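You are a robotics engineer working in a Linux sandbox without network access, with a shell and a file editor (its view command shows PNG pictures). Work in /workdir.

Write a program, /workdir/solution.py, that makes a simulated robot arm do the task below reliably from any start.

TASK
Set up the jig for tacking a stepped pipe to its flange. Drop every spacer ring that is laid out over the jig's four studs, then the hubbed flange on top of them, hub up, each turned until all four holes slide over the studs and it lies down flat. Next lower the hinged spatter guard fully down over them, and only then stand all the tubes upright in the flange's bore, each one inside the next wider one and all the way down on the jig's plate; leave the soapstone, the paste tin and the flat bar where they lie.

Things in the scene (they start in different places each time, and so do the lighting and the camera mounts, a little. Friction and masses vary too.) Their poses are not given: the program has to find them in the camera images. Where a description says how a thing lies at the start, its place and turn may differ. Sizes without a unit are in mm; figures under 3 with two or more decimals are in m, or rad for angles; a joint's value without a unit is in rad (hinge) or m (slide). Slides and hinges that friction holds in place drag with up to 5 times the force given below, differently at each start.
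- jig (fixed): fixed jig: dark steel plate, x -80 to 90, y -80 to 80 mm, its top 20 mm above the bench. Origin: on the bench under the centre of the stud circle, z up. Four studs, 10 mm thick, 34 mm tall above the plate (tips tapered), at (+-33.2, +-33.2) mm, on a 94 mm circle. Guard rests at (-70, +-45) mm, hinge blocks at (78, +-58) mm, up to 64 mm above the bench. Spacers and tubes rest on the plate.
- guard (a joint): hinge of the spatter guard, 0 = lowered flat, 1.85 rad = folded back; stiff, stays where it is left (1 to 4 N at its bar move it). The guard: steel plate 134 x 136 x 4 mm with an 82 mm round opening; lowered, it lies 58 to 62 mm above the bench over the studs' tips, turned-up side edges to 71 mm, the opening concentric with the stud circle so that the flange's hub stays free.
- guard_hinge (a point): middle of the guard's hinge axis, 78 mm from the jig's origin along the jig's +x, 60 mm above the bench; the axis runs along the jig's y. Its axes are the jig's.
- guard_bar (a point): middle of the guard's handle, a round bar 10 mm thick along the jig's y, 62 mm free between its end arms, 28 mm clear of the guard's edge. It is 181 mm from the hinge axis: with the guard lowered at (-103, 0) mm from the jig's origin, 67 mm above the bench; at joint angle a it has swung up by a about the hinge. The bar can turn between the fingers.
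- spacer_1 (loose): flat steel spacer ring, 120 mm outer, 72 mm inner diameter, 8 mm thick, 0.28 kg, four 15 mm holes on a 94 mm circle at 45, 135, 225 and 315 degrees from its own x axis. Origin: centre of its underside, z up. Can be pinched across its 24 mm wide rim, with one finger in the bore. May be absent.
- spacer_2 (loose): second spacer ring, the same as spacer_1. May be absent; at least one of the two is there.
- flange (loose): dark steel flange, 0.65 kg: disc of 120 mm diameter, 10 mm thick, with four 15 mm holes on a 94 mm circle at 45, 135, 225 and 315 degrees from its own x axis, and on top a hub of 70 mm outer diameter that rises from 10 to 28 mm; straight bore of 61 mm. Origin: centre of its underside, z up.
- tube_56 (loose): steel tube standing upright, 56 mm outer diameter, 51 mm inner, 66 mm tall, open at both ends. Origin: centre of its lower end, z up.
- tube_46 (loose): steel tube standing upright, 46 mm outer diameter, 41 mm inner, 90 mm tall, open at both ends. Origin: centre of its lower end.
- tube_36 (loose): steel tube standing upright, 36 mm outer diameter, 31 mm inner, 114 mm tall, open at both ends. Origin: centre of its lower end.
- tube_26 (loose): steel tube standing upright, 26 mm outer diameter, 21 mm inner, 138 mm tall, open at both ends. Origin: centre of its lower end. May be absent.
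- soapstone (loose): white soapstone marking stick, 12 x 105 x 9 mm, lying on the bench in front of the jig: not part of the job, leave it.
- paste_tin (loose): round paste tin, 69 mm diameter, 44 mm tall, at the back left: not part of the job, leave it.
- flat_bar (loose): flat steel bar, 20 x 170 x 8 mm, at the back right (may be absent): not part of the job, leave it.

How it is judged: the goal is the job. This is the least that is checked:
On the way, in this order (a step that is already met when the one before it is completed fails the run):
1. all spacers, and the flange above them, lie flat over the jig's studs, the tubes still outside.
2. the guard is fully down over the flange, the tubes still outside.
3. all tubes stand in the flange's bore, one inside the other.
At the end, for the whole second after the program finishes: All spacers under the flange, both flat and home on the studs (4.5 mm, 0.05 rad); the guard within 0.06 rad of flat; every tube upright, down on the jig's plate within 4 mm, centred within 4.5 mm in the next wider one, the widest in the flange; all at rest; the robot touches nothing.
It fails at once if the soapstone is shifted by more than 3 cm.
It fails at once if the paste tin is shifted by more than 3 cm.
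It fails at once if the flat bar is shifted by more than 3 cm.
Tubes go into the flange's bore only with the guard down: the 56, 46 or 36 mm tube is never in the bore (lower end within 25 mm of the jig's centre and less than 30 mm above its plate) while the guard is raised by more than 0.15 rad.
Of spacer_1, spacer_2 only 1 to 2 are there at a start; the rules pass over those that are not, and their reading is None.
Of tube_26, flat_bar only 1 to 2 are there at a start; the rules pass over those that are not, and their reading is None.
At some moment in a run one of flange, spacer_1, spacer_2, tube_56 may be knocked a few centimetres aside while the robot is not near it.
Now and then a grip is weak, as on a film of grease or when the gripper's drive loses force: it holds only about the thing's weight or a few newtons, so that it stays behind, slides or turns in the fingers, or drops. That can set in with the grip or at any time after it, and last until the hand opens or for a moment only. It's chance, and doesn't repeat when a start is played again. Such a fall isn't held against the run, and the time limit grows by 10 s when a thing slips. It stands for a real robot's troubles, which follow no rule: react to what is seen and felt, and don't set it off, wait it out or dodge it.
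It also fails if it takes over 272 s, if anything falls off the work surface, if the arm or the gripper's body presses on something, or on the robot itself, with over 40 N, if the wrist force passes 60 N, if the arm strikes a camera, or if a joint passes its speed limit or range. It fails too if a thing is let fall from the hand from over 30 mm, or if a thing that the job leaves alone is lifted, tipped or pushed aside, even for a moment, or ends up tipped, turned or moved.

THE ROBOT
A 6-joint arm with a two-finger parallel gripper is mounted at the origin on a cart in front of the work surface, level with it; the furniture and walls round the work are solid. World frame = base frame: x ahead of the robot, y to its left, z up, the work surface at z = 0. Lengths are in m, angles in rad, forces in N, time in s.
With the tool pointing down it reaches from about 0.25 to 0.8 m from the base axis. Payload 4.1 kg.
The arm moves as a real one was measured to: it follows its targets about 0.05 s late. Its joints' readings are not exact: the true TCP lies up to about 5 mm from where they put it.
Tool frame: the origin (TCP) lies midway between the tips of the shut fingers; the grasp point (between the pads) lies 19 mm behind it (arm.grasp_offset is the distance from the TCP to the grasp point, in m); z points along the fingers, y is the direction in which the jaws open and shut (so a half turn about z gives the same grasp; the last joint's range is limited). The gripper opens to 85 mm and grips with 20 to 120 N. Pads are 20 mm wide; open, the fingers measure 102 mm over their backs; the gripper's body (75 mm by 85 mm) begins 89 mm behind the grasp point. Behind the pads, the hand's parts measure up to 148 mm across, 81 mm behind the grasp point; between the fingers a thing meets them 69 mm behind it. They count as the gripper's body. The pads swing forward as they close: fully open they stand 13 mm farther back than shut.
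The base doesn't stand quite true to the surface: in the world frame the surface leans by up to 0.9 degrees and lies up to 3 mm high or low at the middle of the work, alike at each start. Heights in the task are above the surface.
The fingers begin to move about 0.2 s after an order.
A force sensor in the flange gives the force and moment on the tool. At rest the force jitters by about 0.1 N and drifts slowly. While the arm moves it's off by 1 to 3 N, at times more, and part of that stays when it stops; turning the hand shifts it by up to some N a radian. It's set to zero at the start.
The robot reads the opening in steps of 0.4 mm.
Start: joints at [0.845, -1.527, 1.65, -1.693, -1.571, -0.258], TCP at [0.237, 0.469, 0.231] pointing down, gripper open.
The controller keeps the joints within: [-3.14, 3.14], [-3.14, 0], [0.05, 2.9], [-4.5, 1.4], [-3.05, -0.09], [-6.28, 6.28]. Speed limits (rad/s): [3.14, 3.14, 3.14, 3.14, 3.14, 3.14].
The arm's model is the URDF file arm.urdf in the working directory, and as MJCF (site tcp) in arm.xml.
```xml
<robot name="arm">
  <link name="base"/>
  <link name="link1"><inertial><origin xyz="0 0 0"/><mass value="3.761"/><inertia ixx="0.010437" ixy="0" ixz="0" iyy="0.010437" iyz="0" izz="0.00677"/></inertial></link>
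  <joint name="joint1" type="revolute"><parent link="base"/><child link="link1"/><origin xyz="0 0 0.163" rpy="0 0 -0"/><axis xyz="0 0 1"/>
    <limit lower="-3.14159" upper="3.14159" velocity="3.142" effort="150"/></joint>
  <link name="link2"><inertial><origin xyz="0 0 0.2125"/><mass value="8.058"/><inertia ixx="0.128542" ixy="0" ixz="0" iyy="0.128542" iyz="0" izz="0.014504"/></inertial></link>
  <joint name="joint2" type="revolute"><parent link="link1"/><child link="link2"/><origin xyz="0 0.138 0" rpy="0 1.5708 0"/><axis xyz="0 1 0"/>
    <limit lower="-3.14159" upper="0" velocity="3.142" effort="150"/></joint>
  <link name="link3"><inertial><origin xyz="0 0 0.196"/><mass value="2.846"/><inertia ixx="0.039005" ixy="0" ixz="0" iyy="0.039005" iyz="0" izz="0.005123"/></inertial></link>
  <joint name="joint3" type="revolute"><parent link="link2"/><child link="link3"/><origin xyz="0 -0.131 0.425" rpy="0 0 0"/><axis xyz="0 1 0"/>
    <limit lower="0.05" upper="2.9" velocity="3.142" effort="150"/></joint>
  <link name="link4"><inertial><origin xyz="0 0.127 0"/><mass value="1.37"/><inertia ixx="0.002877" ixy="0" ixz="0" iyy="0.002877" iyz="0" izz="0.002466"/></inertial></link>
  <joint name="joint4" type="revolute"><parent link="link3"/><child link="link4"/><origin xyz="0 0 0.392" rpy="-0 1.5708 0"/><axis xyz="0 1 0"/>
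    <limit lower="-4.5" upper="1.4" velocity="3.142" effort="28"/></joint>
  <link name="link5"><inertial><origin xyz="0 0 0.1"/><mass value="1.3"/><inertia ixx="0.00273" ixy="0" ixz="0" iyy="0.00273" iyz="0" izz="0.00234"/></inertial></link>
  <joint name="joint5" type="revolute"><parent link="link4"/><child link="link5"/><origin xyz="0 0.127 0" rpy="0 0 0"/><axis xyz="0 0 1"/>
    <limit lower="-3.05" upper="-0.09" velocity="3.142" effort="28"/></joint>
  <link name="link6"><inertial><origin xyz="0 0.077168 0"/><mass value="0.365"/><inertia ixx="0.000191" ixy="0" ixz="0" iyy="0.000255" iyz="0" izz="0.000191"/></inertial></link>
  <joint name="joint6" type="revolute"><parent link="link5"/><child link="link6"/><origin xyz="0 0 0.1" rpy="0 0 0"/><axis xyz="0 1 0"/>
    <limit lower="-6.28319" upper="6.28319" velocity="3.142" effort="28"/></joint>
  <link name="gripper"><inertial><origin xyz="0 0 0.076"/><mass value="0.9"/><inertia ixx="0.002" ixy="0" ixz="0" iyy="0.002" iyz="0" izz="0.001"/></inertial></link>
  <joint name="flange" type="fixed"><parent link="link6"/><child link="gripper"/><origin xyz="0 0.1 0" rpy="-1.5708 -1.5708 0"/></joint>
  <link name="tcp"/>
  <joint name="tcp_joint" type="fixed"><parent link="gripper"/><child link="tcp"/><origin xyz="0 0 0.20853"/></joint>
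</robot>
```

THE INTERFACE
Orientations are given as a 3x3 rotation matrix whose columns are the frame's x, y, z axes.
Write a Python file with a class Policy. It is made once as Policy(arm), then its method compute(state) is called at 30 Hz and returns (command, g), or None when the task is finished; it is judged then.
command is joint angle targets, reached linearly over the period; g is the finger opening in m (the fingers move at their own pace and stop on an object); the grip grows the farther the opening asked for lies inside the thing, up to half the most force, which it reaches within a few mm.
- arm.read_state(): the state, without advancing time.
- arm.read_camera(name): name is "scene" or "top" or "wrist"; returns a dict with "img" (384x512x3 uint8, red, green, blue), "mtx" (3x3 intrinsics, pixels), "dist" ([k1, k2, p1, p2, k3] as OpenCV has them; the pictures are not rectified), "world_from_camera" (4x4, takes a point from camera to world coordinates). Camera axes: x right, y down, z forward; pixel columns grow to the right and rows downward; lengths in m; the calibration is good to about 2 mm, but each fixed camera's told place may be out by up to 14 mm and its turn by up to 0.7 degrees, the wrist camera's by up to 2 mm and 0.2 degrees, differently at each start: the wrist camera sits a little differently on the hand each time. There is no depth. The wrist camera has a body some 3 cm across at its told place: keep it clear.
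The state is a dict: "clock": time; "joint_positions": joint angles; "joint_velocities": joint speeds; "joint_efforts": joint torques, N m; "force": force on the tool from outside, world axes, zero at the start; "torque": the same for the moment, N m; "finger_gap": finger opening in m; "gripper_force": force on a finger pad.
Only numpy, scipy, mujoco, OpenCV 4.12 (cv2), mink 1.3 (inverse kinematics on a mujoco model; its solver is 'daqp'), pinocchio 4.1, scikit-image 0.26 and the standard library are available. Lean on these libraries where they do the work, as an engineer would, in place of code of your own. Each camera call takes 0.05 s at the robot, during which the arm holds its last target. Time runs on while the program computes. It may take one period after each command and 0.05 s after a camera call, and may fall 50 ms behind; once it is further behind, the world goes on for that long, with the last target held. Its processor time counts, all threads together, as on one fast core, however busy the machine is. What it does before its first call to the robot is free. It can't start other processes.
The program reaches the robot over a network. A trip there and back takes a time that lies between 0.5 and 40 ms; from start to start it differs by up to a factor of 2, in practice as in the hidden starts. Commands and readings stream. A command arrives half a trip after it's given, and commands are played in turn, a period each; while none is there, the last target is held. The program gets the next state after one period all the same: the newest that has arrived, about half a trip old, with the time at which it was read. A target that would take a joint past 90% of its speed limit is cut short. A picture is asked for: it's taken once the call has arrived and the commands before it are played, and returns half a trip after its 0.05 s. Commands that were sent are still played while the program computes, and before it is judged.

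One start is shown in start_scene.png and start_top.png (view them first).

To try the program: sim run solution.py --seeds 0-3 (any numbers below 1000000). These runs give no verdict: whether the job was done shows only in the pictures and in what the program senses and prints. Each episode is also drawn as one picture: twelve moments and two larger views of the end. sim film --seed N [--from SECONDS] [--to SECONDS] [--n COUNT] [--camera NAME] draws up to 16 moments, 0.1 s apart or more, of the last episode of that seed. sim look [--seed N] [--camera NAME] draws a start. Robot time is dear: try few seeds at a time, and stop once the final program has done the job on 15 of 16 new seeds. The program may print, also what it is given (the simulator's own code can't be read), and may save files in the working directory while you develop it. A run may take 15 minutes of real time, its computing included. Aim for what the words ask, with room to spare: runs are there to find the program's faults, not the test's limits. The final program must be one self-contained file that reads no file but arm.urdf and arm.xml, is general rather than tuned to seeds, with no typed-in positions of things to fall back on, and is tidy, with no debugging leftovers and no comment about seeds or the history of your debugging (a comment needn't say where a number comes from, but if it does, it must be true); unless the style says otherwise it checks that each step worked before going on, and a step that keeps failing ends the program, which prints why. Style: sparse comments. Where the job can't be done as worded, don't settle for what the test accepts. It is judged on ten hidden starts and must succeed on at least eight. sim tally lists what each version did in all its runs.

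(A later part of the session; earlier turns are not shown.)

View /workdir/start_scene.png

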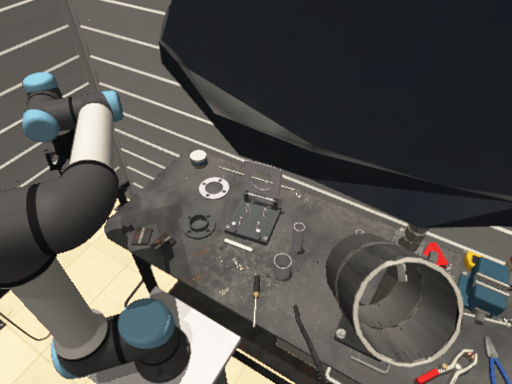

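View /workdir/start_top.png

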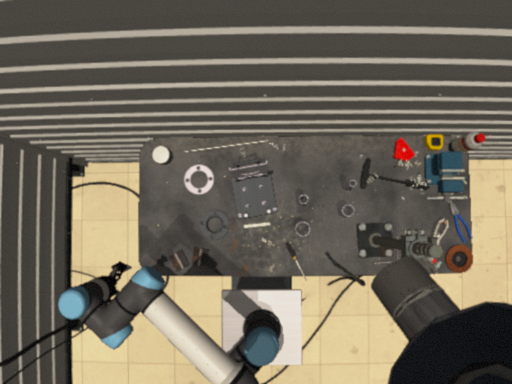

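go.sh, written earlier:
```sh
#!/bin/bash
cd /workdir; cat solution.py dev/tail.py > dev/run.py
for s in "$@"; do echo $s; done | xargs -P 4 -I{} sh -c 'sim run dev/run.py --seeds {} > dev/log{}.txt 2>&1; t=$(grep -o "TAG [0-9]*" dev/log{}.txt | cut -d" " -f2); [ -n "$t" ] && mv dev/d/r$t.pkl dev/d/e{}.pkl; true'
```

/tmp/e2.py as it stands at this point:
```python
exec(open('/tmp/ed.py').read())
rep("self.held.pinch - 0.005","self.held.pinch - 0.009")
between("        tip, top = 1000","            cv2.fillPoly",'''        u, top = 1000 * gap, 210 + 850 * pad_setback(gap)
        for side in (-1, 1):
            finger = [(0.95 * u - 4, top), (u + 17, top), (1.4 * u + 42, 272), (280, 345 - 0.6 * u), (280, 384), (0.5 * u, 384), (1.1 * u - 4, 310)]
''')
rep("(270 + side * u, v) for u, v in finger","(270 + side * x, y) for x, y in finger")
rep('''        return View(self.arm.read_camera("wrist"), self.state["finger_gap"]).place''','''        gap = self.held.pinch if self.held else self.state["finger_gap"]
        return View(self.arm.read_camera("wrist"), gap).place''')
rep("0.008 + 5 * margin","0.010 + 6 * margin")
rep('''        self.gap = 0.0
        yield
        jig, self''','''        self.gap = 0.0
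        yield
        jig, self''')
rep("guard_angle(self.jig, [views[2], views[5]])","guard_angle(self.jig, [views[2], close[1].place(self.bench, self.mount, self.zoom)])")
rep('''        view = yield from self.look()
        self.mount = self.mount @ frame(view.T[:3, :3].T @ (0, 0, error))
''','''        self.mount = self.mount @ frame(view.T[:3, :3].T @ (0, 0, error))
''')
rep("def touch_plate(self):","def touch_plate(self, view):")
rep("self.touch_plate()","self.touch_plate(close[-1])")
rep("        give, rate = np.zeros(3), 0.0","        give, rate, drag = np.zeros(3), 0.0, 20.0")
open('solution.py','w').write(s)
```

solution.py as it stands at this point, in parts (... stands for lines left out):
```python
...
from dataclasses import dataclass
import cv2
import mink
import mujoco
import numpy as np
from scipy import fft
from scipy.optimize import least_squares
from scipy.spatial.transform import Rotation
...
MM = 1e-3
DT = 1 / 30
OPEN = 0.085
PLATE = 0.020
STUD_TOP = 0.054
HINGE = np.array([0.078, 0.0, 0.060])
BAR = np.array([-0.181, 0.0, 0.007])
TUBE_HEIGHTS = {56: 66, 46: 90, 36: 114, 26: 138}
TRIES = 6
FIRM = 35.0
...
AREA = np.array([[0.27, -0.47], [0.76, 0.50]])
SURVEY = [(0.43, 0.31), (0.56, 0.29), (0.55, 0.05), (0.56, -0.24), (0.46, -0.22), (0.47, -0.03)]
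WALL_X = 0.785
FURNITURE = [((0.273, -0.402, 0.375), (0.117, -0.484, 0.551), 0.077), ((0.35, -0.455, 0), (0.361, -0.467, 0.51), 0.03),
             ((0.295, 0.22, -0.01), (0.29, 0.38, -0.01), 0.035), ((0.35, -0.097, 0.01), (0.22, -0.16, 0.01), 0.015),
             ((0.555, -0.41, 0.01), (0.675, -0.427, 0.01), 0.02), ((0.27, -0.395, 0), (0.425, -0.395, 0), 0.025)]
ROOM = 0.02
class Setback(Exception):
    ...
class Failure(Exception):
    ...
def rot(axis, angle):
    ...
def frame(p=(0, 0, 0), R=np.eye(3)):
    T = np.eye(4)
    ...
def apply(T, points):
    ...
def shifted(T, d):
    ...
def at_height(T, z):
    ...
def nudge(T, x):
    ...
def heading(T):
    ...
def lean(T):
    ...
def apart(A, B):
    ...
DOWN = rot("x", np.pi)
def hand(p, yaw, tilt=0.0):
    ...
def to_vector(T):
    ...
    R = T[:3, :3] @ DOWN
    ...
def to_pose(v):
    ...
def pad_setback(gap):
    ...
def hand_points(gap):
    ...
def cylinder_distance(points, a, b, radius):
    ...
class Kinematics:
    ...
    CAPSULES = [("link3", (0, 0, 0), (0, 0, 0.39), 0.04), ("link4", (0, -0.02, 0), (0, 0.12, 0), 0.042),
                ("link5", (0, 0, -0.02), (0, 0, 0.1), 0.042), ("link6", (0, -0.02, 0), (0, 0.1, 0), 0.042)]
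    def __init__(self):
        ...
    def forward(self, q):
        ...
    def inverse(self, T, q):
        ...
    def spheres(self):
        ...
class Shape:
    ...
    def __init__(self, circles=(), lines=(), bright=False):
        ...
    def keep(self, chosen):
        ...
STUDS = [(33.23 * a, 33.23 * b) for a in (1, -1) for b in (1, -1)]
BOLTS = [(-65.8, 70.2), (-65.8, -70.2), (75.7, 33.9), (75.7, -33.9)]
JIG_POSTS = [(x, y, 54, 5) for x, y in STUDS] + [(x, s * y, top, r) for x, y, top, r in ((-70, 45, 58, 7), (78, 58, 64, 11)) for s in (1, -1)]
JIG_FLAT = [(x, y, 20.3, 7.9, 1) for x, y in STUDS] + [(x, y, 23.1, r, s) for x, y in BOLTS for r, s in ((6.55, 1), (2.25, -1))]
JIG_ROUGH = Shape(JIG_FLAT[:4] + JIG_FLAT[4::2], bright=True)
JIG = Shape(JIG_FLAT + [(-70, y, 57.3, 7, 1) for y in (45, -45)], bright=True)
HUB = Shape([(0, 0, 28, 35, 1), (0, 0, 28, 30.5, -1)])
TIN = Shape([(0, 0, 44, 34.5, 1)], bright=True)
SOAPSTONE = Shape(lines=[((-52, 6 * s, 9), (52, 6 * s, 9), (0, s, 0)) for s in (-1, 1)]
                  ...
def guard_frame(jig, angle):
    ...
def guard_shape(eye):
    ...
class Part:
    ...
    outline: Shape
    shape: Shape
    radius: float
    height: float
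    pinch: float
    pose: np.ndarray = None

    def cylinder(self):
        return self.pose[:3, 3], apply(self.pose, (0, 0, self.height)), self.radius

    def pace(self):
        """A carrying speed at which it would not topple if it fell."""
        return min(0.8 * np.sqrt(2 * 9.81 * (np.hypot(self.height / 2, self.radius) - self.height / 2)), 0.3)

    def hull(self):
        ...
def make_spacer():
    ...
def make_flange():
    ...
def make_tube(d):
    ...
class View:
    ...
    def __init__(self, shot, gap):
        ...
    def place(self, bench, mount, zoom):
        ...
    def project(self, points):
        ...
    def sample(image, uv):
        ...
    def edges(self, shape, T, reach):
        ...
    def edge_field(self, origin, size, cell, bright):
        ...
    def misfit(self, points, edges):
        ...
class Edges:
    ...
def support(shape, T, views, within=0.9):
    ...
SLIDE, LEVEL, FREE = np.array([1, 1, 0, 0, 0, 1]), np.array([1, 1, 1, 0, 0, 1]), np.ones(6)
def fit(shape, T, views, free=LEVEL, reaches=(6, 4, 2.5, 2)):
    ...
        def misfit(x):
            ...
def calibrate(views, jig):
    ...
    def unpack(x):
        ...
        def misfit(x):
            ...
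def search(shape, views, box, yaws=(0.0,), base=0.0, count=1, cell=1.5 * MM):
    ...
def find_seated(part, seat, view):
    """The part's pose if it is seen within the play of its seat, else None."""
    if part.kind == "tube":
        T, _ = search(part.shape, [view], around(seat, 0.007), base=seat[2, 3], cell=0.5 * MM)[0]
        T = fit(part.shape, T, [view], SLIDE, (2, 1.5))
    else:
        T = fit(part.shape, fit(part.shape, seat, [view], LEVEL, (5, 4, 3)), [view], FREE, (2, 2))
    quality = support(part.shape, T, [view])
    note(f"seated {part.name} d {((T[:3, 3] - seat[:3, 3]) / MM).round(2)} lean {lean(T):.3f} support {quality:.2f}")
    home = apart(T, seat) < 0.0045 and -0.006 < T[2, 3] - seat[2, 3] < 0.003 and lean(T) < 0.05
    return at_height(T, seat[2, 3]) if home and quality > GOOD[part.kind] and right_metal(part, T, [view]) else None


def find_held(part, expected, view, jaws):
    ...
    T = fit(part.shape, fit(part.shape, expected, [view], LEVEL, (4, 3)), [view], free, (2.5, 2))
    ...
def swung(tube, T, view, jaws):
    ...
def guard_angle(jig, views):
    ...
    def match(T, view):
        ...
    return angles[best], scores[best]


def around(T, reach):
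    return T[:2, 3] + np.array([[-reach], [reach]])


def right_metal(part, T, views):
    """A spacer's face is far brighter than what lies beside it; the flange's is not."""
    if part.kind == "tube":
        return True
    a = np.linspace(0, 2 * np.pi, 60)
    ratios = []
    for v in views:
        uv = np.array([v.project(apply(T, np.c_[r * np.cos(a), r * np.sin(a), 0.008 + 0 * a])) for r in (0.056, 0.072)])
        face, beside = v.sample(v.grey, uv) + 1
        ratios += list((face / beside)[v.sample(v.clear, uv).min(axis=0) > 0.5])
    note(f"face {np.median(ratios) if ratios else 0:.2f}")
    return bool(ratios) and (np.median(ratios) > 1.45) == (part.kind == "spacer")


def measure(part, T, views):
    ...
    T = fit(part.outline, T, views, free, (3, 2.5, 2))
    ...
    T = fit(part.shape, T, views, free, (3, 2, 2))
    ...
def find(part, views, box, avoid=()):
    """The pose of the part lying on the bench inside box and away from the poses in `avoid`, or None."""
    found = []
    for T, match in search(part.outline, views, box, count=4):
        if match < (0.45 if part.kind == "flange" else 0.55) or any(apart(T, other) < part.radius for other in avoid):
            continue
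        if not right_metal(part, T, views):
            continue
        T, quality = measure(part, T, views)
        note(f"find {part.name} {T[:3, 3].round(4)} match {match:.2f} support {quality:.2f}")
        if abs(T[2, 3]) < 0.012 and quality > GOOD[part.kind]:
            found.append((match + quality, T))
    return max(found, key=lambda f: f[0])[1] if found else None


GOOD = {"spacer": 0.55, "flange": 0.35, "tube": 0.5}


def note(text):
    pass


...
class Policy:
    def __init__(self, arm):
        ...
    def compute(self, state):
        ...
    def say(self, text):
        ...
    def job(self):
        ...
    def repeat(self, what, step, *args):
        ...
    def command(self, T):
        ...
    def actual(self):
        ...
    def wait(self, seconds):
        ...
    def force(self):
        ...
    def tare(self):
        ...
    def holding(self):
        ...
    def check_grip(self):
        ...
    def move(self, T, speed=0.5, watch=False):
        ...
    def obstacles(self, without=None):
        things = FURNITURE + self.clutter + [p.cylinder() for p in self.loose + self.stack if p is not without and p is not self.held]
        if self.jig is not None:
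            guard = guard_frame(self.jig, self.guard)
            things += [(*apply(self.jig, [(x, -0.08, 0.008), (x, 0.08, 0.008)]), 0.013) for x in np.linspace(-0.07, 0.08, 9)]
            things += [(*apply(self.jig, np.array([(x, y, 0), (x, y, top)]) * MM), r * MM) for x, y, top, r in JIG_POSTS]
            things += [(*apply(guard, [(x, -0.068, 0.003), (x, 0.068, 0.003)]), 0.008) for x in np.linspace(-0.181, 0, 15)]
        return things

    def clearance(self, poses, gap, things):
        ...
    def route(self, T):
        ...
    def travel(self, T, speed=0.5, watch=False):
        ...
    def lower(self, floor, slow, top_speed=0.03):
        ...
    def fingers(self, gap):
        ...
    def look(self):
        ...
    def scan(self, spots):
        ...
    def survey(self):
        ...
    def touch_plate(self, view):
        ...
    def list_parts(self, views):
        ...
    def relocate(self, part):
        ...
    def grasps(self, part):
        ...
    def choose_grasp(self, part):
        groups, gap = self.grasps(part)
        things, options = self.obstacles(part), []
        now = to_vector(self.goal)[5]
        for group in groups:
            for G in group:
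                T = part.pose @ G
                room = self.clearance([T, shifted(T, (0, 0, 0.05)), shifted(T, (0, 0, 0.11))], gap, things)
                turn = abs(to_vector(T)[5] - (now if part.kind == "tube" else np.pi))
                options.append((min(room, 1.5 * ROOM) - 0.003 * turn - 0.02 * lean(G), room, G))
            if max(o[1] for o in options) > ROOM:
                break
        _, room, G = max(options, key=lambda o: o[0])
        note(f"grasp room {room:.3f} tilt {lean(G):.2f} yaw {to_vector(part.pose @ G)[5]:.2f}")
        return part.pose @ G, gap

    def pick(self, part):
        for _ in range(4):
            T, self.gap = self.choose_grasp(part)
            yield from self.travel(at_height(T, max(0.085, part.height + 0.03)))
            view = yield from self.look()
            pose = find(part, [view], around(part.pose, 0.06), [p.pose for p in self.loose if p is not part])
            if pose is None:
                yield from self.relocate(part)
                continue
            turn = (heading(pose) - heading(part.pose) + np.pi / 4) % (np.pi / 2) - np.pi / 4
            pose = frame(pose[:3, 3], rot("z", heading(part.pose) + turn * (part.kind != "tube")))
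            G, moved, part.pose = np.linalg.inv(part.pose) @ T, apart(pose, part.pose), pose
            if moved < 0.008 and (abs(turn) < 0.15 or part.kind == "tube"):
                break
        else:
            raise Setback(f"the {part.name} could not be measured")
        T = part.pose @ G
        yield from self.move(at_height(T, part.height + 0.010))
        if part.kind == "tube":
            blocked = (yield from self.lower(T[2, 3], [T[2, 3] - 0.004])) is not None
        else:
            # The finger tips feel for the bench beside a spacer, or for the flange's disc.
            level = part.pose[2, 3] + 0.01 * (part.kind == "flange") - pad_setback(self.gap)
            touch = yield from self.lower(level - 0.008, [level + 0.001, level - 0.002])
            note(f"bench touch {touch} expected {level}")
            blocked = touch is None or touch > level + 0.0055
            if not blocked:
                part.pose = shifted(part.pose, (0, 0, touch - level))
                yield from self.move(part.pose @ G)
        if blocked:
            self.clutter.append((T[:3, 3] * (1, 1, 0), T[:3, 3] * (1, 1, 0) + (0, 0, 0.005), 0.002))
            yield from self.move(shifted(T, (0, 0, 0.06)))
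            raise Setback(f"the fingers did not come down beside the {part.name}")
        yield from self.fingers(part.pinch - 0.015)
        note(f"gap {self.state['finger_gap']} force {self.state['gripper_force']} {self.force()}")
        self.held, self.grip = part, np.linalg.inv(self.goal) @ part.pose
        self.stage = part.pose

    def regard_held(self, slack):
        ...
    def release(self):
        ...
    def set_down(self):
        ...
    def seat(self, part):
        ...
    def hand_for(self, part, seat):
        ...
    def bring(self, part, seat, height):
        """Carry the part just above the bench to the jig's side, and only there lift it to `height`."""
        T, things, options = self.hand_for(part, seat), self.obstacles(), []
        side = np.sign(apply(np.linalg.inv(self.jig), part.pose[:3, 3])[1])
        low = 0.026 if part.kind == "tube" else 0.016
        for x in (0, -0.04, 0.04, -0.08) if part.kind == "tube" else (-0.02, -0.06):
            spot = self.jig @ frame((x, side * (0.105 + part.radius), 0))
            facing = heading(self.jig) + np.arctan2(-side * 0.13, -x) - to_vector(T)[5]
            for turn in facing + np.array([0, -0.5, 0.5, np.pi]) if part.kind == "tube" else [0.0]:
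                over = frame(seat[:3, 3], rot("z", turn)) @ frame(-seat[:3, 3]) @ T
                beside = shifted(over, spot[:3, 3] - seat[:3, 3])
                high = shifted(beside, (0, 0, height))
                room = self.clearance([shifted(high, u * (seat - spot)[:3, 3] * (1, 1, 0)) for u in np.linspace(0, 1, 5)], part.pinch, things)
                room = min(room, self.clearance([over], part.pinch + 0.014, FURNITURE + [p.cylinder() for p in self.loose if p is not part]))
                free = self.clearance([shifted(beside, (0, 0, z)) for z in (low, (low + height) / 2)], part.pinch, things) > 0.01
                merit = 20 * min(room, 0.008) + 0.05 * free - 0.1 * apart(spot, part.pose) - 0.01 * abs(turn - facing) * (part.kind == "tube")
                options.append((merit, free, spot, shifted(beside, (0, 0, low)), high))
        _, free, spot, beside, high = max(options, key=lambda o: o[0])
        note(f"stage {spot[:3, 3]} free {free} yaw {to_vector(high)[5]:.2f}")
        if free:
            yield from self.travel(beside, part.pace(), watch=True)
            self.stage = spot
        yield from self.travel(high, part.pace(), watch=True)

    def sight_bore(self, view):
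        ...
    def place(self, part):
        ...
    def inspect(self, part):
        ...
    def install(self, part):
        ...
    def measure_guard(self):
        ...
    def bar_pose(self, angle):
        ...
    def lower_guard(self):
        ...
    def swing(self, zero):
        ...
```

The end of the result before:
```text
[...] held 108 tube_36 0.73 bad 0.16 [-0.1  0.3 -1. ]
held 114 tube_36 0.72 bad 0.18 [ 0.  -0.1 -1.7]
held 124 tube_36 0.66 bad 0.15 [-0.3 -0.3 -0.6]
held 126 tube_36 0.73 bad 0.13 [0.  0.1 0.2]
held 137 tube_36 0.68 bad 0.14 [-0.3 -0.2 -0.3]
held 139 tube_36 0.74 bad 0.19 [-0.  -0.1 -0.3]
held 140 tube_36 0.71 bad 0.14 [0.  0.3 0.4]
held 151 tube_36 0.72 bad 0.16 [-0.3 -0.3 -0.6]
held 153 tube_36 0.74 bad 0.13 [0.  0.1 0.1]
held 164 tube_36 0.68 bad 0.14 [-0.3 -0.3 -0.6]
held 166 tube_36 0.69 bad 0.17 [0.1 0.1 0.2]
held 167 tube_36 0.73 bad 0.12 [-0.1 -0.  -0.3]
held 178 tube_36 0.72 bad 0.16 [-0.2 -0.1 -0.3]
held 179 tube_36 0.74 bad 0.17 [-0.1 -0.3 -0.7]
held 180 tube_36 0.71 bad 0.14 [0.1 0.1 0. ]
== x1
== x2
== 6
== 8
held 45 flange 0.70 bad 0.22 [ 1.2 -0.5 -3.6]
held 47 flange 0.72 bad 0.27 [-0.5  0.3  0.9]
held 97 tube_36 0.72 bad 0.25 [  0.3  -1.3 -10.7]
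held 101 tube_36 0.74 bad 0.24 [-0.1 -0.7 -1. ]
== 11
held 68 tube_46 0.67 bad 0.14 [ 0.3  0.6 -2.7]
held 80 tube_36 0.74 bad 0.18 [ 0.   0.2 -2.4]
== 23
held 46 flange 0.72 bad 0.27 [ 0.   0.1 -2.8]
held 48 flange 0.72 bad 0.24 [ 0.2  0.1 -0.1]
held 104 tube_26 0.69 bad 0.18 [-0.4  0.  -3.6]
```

```bash
cd /workdir; cat > /tmp/e7.py <<'E'
exec(open('/tmp/ed.py').read())
rep('GOOD = {"spacer": 0.55, "flange": 0.35, "tube": 0.5}','GOOD = {"spacer": 0.45, "flange": 0.36, "tube": 0.42}')
rep("def right_metal(part, T, views):","def right_metal(part, T, views, doubt=0.0):")
rep('''(np.median(ratios) > 1.45) == (part.kind == "spacer")''','''(np.median(ratios) - 1.45) * (1 if part.kind == "spacer" else -1) > -doubt''')
rep("right_metal(part, T, [view]) else","right_metal(part, T, [view], 0.25) else")
rep("search(part.outline, views, box, count=4)","search(part.outline, views, box, count=4, cell=1.5 * MM if box is AREA else 0.9 * MM)")
rep("if abs(T[2, 3]) < 0.012 and","if abs(T[2, 3]) < 0.010 and")
rep('''    def cylinder(self):
        return self.pose[:3, 3], apply(self.pose, (0, 0, self.height)), self.radius''','''    def cylinder(self, at_least=0.0):
        return self.pose[:3, 3], apply(self.pose, (0, 0, max(self.height, at_least))), self.radius''')
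rep('''        things = FURNITURE + self.clutter + [p.cylinder() for p in self.loose + self.stack if p is not without and p is not self.held]
''','''        # Rings count as taller while something is carried, so that it goes round them rather than over them.
        things = [p.cylinder(0.04 if self.held else 0) for p in self.loose if p is not without and p is not self.held]
        things += FURNITURE + self.clutter + [p.cylinder() for p in self.stack]
''')
rep('''low = 0.026 if part.kind == "tube" else 0.016''','''low = {"spacer": 0.034, "flange": 0.016, "tube": 0.026}[part.kind]''')
rep('''        return part.pose @ G, gap
''','''        return G, gap
''')
between("    def pick(self","        T = part.pose @ G\n        yield from self.move(at_height(T, part.height + 0.010))",'''    def approach(self, part):
        """Hover over the part, measure it afresh (it may have been knocked aside) and return the grasp."""
        searched = False
        for _ in range(4):
            G, self.gap = self.choose_grasp(part)
            yield from self.travel(at_height(part.pose @ G, max(0.085, part.height + 0.03)))
            view = yield from self.look()
            pose = find(part, [view], around(part.pose, 0.09), [p.pose for p in self.loose if p is not part])
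            if pose is None:
                if searched:
                    return G
                yield from self.relocate(part)
                searched = True
                continue
            turn = 0 if part.kind == "tube" else (heading(pose) - heading(part.pose) + np.pi / 4) % (np.pi / 2) - np.pi / 4
            moved, part.pose = apart(pose, part.pose), frame(pose[:3, 3], rot("z", heading(part.pose) + turn))
            if moved < 0.008 and abs(turn) < 0.15:
                return G
        raise Setback(f"the {part.name} could not be measured")

    def pick(self, part):
        G = yield from self.approach(part)
''')
open('solution.py','w').write(s)
E
python /tmp/e7.py
cat > dev/sum.sh <<'E'
for s in "$@"; do head -2 dev/log$s.txt | cut -c1-200; grep "Not yet\|Stopped\|TIGHT\|Error\|Trace\| s  found" dev/log$s.txt; grep "  touch .* rim" dev/log$s.txt | awk '{printf "%s ", $3} END {print ""}'; done
E
time dev/go.sh 3 7 12 13 14 15 16 17; sh dev/sum.sh 3 7 12 13 14 15 16 17
```

```text
seed 3: ran (134.57 s, 9.87 s of it while the program computed)
  peaks (forces smoothed over 0.04 s; joint_speed as a share of its limit): {'wrist_N': 21.64, 'joint_speed': 0.72}
      15.1 s  found spacer, spacer, flange, tube_56, tube_46, tube_36, tube_26
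      75.7 s  tube_56 in the bore? Not yet: the tube_56 has moved in the hand
-1.27 -1.32 -1.42 0.08 0.28 -0.11 0.03 
seed 7: ran (134.02 s, 9.87 s of it while the program computed)
  peaks (forces smoothed over 0.04 s; joint_speed as a share of its limit): {'wrist_N': 26.64, 'joint_speed': 0.75}
      15.1 s  found spacer, spacer, flange, tube_56, tube_46, tube_36, tube_26
      26.2 s  spacer on the studs? Not yet: the spacer slipped out of the hand
-0.85 -1.14 -0.92 -0.58 0.0 0.07 -0.11 
seed 12: ran (186.48 s, 9.19 s of it while the program computed)
  peaks (forces smoothed over 0.04 s; joint_speed as a share of its limit): {'wrist_N': 20.26, 'joint_speed': 0.84}
      15.7 s  found spacer, spacer, flange, tube_56, tube_46, tube_36, tube_26
     117.1 s  tube_36 in the bore? Not yet: the tube_36 has moved in the hand
     141.3 s  tube_26 in the bore? Not yet: the tube_26 has moved in the hand
     168.6 s  tube_26 in the bore? Not yet: the tube_26 has moved in the hand
    Stopped: the tube_26 is nowhere to be seen
-1.3 -1.43 -2.94 -1.25 -0.07 87.27 86.45 91.45 93.58 87.75 -1.41 110.92 116.66 119.73 74.02 57.55 57.42 
seed 13: ran (131.57 s, 8.05 s of it while the program computed)
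  peaks (forces smoothed over 0.04 s; joint_speed as a share of its limit): {'wrist_N': 24.41, 'joint_speed': 0.68}
      15.6 s  found spacer, spacer, flange, tube_56, tube_46, tube_36, tube_26
      36.6 s  spacer on the studs? Not yet: the grip on the spacer gave way
-0.4 -0.69 -1.1 -0.15 0.48 -0.46 0.78 
seed 14: ran (112.77 s, 5.52 s of it while the program computed)
  peaks (forces smoothed over 0.04 s; joint_speed as a share of its limit): {'wrist_N': 20.84, 'joint_speed': 0.73}
      15.1 s  found spacer, spacer, flange, tube_56, tube_46, tube_36
-1.89 -1.93 -1.5 -1.48 -0.85 -0.87 
seed 15: ran (123.72 s, 10.33 s of it while the program computed)
  peaks (forces smoothed over 0.04 s; joint_speed as a share of its limit): {'wrist_N': 22.88, 'joint_speed': 0.82}
      15.1 s  found spacer, spacer, flange, tube_56, tube_46, tube_36
      27.3 s  spacer on the studs? Not yet: the spacer slipped out of the hand
-0.75 -0.78 -2.18 -0.3 -0.23 87.39 -1.31 
seed 16: ran (131.69 s, 7.36 s of it while the program computed)
  peaks (forces smoothed over 0.04 s; joint_speed as a share of its limit): {'wrist_N': 25.12, 'joint_speed': 0.63}
      15.7 s  found spacer, flange, tube_56, tube_46, tube_36, tube_26
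      88.6 s  tube_36 in the bore? Not yet: the tube_36 has moved in the hand
      94.0 s  tube_36 in the bore? Not yet: the tube_36 has moved in the hand
     115.1 s  tube_36 in the bore? Not yet: the tube_36 has moved in the hand
    Stopped: the tube_36 is nowhere to be seen
-1.34 -0.9 -0.55 -0.04 87.22 86.11 92.53 93.56 96.89 97.5 
seed 17: ran (186.92 s, 8.05 s of it while the program computed)
  peaks (forces smoothed over 0.04 s; joint_speed as a share of its limit): {'wrist_N': 35.7, 'joint_speed': 0.77}
      15.3 s  found spacer, spacer, flange, tube_56, tube_46, tube_36, tube_26
     102.4 s  tube_36 in the bore? Not yet: the tube_36 has moved in the hand
     170.6 s  tube_26 in the bore? Not yet: the tube_26 does not go in
    Stopped: the tube_26 is nowhere to be seen
-1.92 -2.13 -2.1 -1.55 -1.69 -1.02 112.3 118.97 53.02 64.48 64.46 65.0 63.12 71.1 70.96 69.43 69.53 71.27 71.75 71.38 

real	14m26.822s
user	0m0.408s
sys	0m0.208s
```

```bash
cd /workdir; f(){ awk -v a=$2 -v b=$3 '$1>=a && $1<=b' dev/log$1.txt | grep -v "route room.*None"; echo ======; }; f 12 88 118;  f 15 98 124; f 16 76 120; f 17 92 135; f 3 68 78
```

```text
      88.0      gap 0.041285 force 61.18536610313992 [-1.0463  1.1926  7.8865]
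      88.4      swung 0.5 score 0.94 at zero 0.78 outside True
      88.4      held d [ 0.28  0.44 -1.43] rot [ 0.0039 -0.0039  0.0003] support 0.91
      88.4      stage [ 0.5679 -0.1167 -0.    ] free True yaw 1.74
      90.5      swung 0.0 score 0.82 at zero 0.82 outside True
      90.5      held d [0.16 0.34 0.52] rot [-0.  0. -0.] support 0.97
      90.5      seated tube_56 d [0.22 0.46 0.  ] lean 0.000 support 0.82
      91.5      swung 0.0 score 0.66 at zero 0.66 outside True
      91.5      held d [ 0.02 -0.03 -0.01] rot [ 0. -0.  0.] support 0.90
      94.9      touch -0.07 rim 66.0 at 0.0000 0.0000 drift [0. 0.]
      96.6      seated tube_46 d [-0.14 -0.13  0.  ] lean 0.000 support 0.83
      96.6 s  tube_46 in the bore
      96.6      grasp room 0.034 tilt 0.17 yaw 1.57
      98.7      find tube_36 [ 0.5808 -0.3739  0.0026] match 0.97 support 0.59
     101.0      gap 0.031233 force 61.507940592700834 [-0.5454 -0.3824  5.3155]
     101.3      swung 0.0 score 0.76 at zero 0.76 outside True
     101.3      held d [-0.32 -1.36 -3.18] rot [-0.      0.     -0.0004] support 0.69
     101.3      stage [ 0.5685 -0.1118 -0.    ] free True yaw 1.74
     101.3      route room 0.006 z 0.123 detour (0.05, 0.0, 0, 0, 0, 0)
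     105.6      swung 0.0 score 0.91 at zero 0.91 outside True
     105.6      held d [ 0.13 -0.08 -0.03] rot [-0.  0. -0.] support 0.81
     105.6      seated tube_46 d [ 0.94 -6.16  0.  ] lean 0.000 support 0.61
     106.5      swung -0.5 score 0.93 at zero 0.87 outside True
     106.5      held d [-0.01 -0.81 -0.94] rot [-0.0044 -0.      0.    ] support 1.00
     106.5      seated tube_46 d [-0.13 -0.14  0.  ] lean 0.000 support 0.92
     107.1      swung 6.5 score 0.83 at zero 0.38 outside True
     107.1      held d [-0.02  6.36 -0.02] rot [0.057 0.    0.   ] support 0.99
     108.7      touch 87.27 rim 90.0 at 0.0000 0.0000 drift [0. 0.]
     109.1      swung 4.0 score 0.79 at zero 0.17 outside True
     109.1      held d [-0.12  6.6   3.97] rot [ 0.0351  0.     -0.    ] support 0.99
     109.8      swung -8.5 score 0.86 at zero 0.11 outside True
     109.8      held d [-0.03 -8.49 -0.08] rot [-0.0746 -0.      0.0001] support 0.98
     109.8      seated tube_46 d [0.3 0.3 0. ] lean 0.000 support 0.93
     110.5      swung 8.0 score 0.77 at zero 0.05 outside True
     110.5      held d [ 0.23  4.9  -4.95] rot [ 0.0702  0.     -0.0003] support 0.99
     112.2      touch 86.45 rim 90.0 at 0.0000 0.0000 drift [0. 0.]
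     112.5      swung 3.5 score 0.79 at zero 0.17 outside True
     112.5      held d [-0.23  7.16  5.16] rot [0.0307 0.     0.0002] support 0.98
     113.6      touch 91.45 rim 90.0 at 0.0020 0.0000 drift [0. 0.]
     113.9      swung 7.5 score 0.67 at zero 0.16 outside True
     113.9      held d [-0.13  9.41  2.75] rot [0.0658 0.     0.0005] support 0.92
     114.9      touch 93.58 rim 90.0 at 0.0006 0.0019 drift [0. 0.]
     115.2      swung 2.0 score 0.68 at zero 0.15 outside True
     115.2      held d [-0.32  6.95  5.74] rot [ 0.0175 -0.      0.0014] support 0.67
     116.8      touch 87.75 rim 90.0 at -0.0016 0.0012 drift [0. 0.]
     117.1      swung 10.0 score 0.67 at zero 0.06 outside True
     117.1      held d [-0.6   8.09  2.21] rot [ 0.0877 -0.0002  0.0017] support 0.19
     117.1 s  tube_36 in the bore? Not yet: the tube_36 has moved in the hand
======
     100.0      swung 0.0 score 0.79 at zero 0.79 outside True
     100.0      held d [-0.08 -0.06  0.19] rot [-0. -0. -0.] support 0.94
     100.0      seated tube_56 d [0.21 0.04 0.  ] lean 0.000 support 1.00
     100.9      swung 0.0 score 0.69 at zero 0.69 outside True
     100.9      held d [ 0.02 -0.04 -0.21] rot [-0.     -0.     -0.0001] support 0.95
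     104.3      touch -0.23 rim 66.0 at 0.0000 0.0000 drift [0. 0.]
     106.1      seated tube_46 d [ 0.02 -0.25  0.  ] lean 0.000 support 0.86
     106.1 s  tube_46 in the bore
     106.1      grasp room 0.080 tilt 0.00 yaw 0.90
     107.3      find tube_36 [ 0.504  -0.1577 -0.0005] match 0.98 support 1.00
     109.7      gap 0.031951 force 60.55252927355468 [0.1657 0.0044 5.95  ]
     110.1      swung 0.0 score 0.66 at zero 0.66 outside True
     110.1      held d [ 0.06  0.55 -1.27] rot [ 0.     -0.      0.0001] support 0.95
     110.1      stage [ 0.5053 -0.0778 -0.    ] free True yaw 1.69
     112.2      swung 0.0 score 0.97 at zero 0.97 outside True
     112.2      held d [ 0.01 -0.08 -0.35] rot [ 0. -0.  0.] support 0.96
     112.2      seated tube_46 d [0.11 0.35 0.  ] lean 0.000 support 0.89
     113.2      swung 7.0 score 0.70 at zero 0.15 outside True
     113.2      held d [ 4.77  4.72 -1.53] rot [ 0.0434 -0.0434  0.    ] support 0.95
     114.7      touch 87.39 rim 90.0 at 0.0000 0.0000 drift [0. 0.]
     115.1      swung 3.0 score 0.81 at zero 0.07 outside True
     115.1      held d [2.82 3.02 2.32] rot [ 0.0186 -0.0186 -0.    ] support 0.95
     115.8      swung -2.0 score 0.95 at zero 0.02 outside True
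     115.8      held d [-2.08 -2.11 -3.26] rot [-0.0124  0.0124  0.0002] support 0.96
     115.8      seated tube_46 d [-0.15 -0.4   0.  ] lean 0.000 support 0.85
     116.5      swung 5.5 score 0.76 at zero 0.07 outside True
     116.5      held d [ 3.45  3.31 -2.46] rot [ 0.0341 -0.0341  0.    ] support 0.94
     120.6      touch -1.31 rim 90.0 at 0.0000 0.0000 drift [0. 0.]
     122.3      seated tube_36 d [-0.09 -1.71  0.  ] lean 0.000 support 0.92
     122.3 s  tube_36 in the bore
======
      77.0      swung 0.0 score 0.64 at zero 0.64 outside True
      77.0      held d [-0.27 -0.19 -0.4 ] rot [-0.  0. -0.] support 0.99
      77.0      seated tube_56 d [-4.  0.  0.] lean 0.000 support 0.00
      77.9      swung 0.0 score 0.82 at zero 0.82 outside True
      77.9      held d [ 0.09  0.05 -0.05] rot [-0.      0.     -0.0001] support 0.98
      77.9      seated tube_56 d [ 0.12 -0.5   0.  ] lean 0.000 support 0.97
      78.6      swung 0.0 score 0.82 at zero 0.82 outside True
      78.6      held d [0.15 0.05 0.12] rot [ 0. -0.  0.] support 0.97
      82.0      touch -0.04 rim 66.0 at 0.0000 0.0000 drift [0. 0.]
      84.0      seated tube_46 d [-0.05  1.09  0.  ] lean 0.000 support 0.86
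      84.0 s  tube_46 in the bore
      84.0      grasp room 0.054 tilt 0.17 yaw 0.79
      85.8      find tube_36 [ 0.5623 -0.3406  0.0007] match 0.93 support 0.85
      88.2      gap 0.031592 force 61.191507233306766 [-1.6805 -0.4472  5.3167]
      88.6      swung -0.5 score 0.91 at zero 0.85 outside True
      88.6      held d [  0.42   0.43 -10.53] rot [-0.0031  0.0031  0.    ] support 0.80
      88.6 s  tube_36 in the bore? Not yet: the tube_36 has moved in the hand
      90.6      grasp room 0.055 tilt 0.17 yaw 0.79
      91.3      find tube_36 [ 0.5626 -0.3402  0.0013] match 0.94 support 0.81
      93.6      gap 0.031233 force 61.181172870728915 [-2.3263 -0.0961  6.5557]
      94.0      swung -0.5 score 0.95 at zero 0.89 outside True
      94.0      held d [  0.     0.15 -11.11] rot [-0.0031  0.0031  0.    ] support 0.80
      94.0 s  tube_36 in the bore? Not yet: the tube_36 has moved in the hand
      95.9      grasp room 0.055 tilt 0.17 yaw 0.79
      96.4      find tube_36 [ 0.5622 -0.34    0.0011] match 0.93 support 0.83
      98.8      gap 0.031233 force 61.106840532793285 [-2.3057  0.2063  6.1779]
      99.2      swung 0.0 score 0.87 at zero 0.87 outside True
      99.2      held d [ 0.2   0.62 -0.05] rot [ 0. -0.  0.] support 0.78
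      99.2      stage [ 0.5825 -0.1179  0.    ] free True yaw 1.81
     102.7      swung 0.0 score 0.80 at zero 0.80 outside True
     102.7      held d [-0.7  -1.07 -2.18] rot [-0.      0.     -0.0001] support 0.96
     102.7      seated tube_46 d [ 1.47 -6.18  0.  ] lean 0.000 support 0.61
     103.6      swung 0.0 score 0.93 at zero 0.93 outside True
     103.6      held d [ 0.06  0.04 -0.01] rot [ 0. -0.  0.] support 0.96
     103.6      seated tube_46 d [-0.07 -0.01  0.  ] lean 0.000 support 0.83
     104.3      swung 6.0 score 0.81 at zero 0.46 outside True
     104.3      held d [4.28 4.31 0.28] rot [ 0.0372 -0.0372 -0.    ] support 0.95
     105.8      touch 87.22 rim 90.0 at 0.0000 0.0000 drift [0. 0.]
     106.2      swung 4.0 score 0.77 at zero 0.15 outside True
     106.2      held d [4.29 4.52 3.64] rot [ 0.0248 -0.0248  0.0001] support 0.92
     107.0      swung -12.0 score 0.78 at zero 0.14 outside True
     107.0      held d [-7.1  -7.01  3.33] rot [-0.0744  0.0744 -0.0003] support 0.95
     107.0      seated tube_46 d [ 0.07 -0.09  0.  ] lean 0.000 support 0.85
     107.7      swung 8.5 score 0.71 at zero 0.05 outside True
     107.7      held d [ 3.21  2.85 -7.19] rot [ 0.0528 -0.0527 -0.0007] support 0.95
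     109.4      touch 86.11 rim 90.0 at 0.0000 0.0000 drift [0. 0.]
     109.8      swung 3.0 score 0.76 at zero 0.10 outside True
     109.8      held d [4.32 4.56 5.05] rot [ 0.0186 -0.0186 -0.0001] support 0.96
     110.7      touch 92.53 rim 90.0 at 0.0020 0.0000 drift [0. 0.]
     111.0      swung 7.5 score 0.62 at zero 0.17 outside True
     111.0      held d [6.24 6.36 2.17] rot [ 0.0466 -0.0465 -0.0002] support 0.96
     112.0      touch 93.56 rim 90.0 at 0.0006 0.0019 drift [0. 0.]
     112.3      swung 2.0 score 0.59 at zero 0.23 outside True
     112.3      held d [4.09 4.58 5.03] rot [ 0.0124 -0.0124  0.001 ] support 0.71
     113.0      touch 96.89 rim 90.0 at -0.0016 0.0012 drift [0. 0.]
     113.3      swung 5.5 score 0.75 at zero 0.23 outside True
     113.3      held d [5.11 5.03 2.12] rot [ 0.0341 -0.0341 -0.0001] support 0.66
     114.2      touch 97.5 rim 90.0 at -0.0016 -0.0012 drift [0. 0.]
     114.5      swung 8.5 score 0.61 at zero 0.09 outside True
     114.5      held d [9.44 9.49 5.38] rot [ 0.0527 -0.0527  0.0004] support 0.55
     115.1      swung 1.0 score 0.47 at zero 0.32 outside True
     115.1      held d [6.29 9.36 9.98] rot [ 0.    -0.     0.005] support 0.52
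     115.1 s  tube_36 in the bore? Not yet: the tube_36 has moved in the hand
======
      92.8      swung 0.0 score 0.74 at zero 0.74 outside True
      92.8      held d [-0.06  0.21  0.42] rot [-0.  0. -0.] support 0.94
      96.3      touch -1.69 rim 66.0 at 0.0000 0.0000 drift [0. 0.]
      98.1      seated tube_46 d [-0.22  0.02  0.  ] lean 0.000 support 0.87
      98.1 s  tube_46 in the bore
      98.1      grasp room 0.041 tilt 0.17 yaw 0.79
      99.5      find tube_36 [ 0.507  -0.2745 -0.0015] match 0.88 support 0.88
     102.0      gap 0.031951 force 61.21140444651246 [1.3347 0.1072 4.3069]
     102.4      swung 0.0 score 0.55 at zero 0.55 outside True
     102.4      held d [ -0.07  -0.22 -11.48] rot [ 0.     -0.      0.0001] support 0.86
     102.4 s  tube_36 in the bore? Not yet: the tube_36 has moved in the hand
     103.9      grasp room 0.041 tilt 0.17 yaw 0.79
     104.6      find tube_36 [ 0.5066 -0.2747 -0.0016] match 0.87 support 0.87
     107.0      gap 0.031592 force 60.97692505089071 [0.7468 0.6201 5.6997]
     107.4      swung 0.0 score 0.76 at zero 0.76 outside True
     107.4      held d [-0.09  0.03 -0.47] rot [-0.      0.     -0.0001] support 0.81
     107.4      stage [ 0.5087 -0.1572 -0.    ] free True yaw 1.22
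     110.0      swung 0.0 score 0.76 at zero 0.76 outside True
     110.0      held d [0.36 0.3  0.88] rot [ 0. -0.  0.] support 0.88
     110.0      seated tube_46 d [0.02 0.07 0.  ] lean 0.000 support 0.81
     110.9      swung 0.0 score 0.70 at zero 0.70 outside True
     110.9      held d [-0.03 -0.09 -0.28] rot [ 0.     -0.      0.0001] support 0.96
     114.9      touch -1.02 rim 90.0 at 0.0000 0.0000 drift [0. 0.]
     116.8      seated tube_36 d [-0.07  1.18  0.  ] lean 0.000 support 0.84
     116.8 s  tube_36 in the bore
     116.8      grasp room 0.041 tilt 0.34 yaw 1.18
     118.7      find tube_26 [ 0.5117 -0.363   0.0003] match 0.92 support 0.91
     121.0      gap 0.02154 force 61.06657654163428 [-0.0114 -0.0048  3.5996]
     121.4      swung -1.0 score 0.87 at zero 0.31 outside True
     121.4      held d [0.12 0.74 1.18] rot [-0.0067  0.0028 -0.0001] support 0.81
     121.4      stage [ 0.5089 -0.1522 -0.    ] free True yaw 1.22
     126.2      swung 1.0 score 0.45 at zero 0.25 outside True
     126.2      held d [-0.76 -2.74 -3.23] rot [ 0. -0.  0.] support 0.91
     126.2      seated tube_36 d [ 2.5 -4.5  0. ] lean 0.000 support 0.00
     127.1      swung 0.5 score 0.81 at zero 0.70 outside True
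     127.1      held d [0.52 1.68 1.21] rot [ 0.0033 -0.0014 -0.    ] support 0.93
     127.1      seated tube_36 d [-0.2  -0.61  0.  ] lean 0.000 support 0.93
     127.8      swung 7.5 score 0.71 at zero 0.28 outside True
     127.8      held d [2.85 7.02 0.31] rot [ 0.0502 -0.0208  0.    ] support 0.95
     129.3      touch 112.3 rim 114.0 at 0.0000 0.0000 drift [0. 0.]
     129.6      swung 4.5 score 0.71 at zero 0.31 outside True
     129.6      held d [2.76 6.57 3.16] rot [ 0.0301 -0.0125  0.    ] support 0.97
     130.4      swung 0.0 score 0.39 at zero 0.39 outside True
     130.4      held d [1.28 3.73 3.84] rot [ 0.     -0.      0.0002] support 0.97
     130.4      seated tube_36 d [ 0.03 -0.24  0.  ] lean 0.000 support 0.87
     131.1      swung 8.5 score 0.65 at zero 0.16 outside True
     131.1      held d [ 3.23  7.57 -0.21] rot [ 0.0569 -0.0236  0.0001] support 0.98
     131.9      touch 118.97 rim 114.0 at 0.0000 0.0000 drift [0. 0.]
     132.3      swung 4.0 score 0.65 at zero 0.31 outside True
     132.3      held d [ 4.21 10.81  6.72] rot [ 0.0268 -0.0111 -0.0005] support 0.86
     132.7      swung 7.0 score 0.56 at zero 0.15 outside True
     132.7      held d [3.71 9.68 2.82] rot [ 0.0469 -0.0194 -0.    ] support 0.85
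======
      69.6      guard -0.01 score 0.82 other 0.55
      69.6 s  guard down
      69.6      grasp room 0.045 tilt 0.17 yaw 1.98
      71.8      find tube_56 [ 0.3966 -0.1752 -0.002 ] match 0.93 support 0.90
      71.8      grasp room 0.069 tilt 0.00 yaw 1.98
      72.7      find tube_56 [ 0.3962 -0.1752 -0.002 ] match 0.77 support 0.84
      75.2      gap 0.051337 force 60.28721983835567 [-1.2815  0.4981 13.276 ]
      75.7      swung 0.0 score 0.90 at zero 0.90 outside True
      75.7      held d [ -0.03   0.05 -11.87] rot [-0. -0. -0.] support 0.83
      75.7 s  tube_56 in the bore? Not yet: the tube_56 has moved in the hand
      77.1      grasp room 0.069 tilt 0.00 yaw 1.98
      77.5      find tube_56 [ 0.396  -0.1751 -0.0021] match 0.78 support 0.86
======
```

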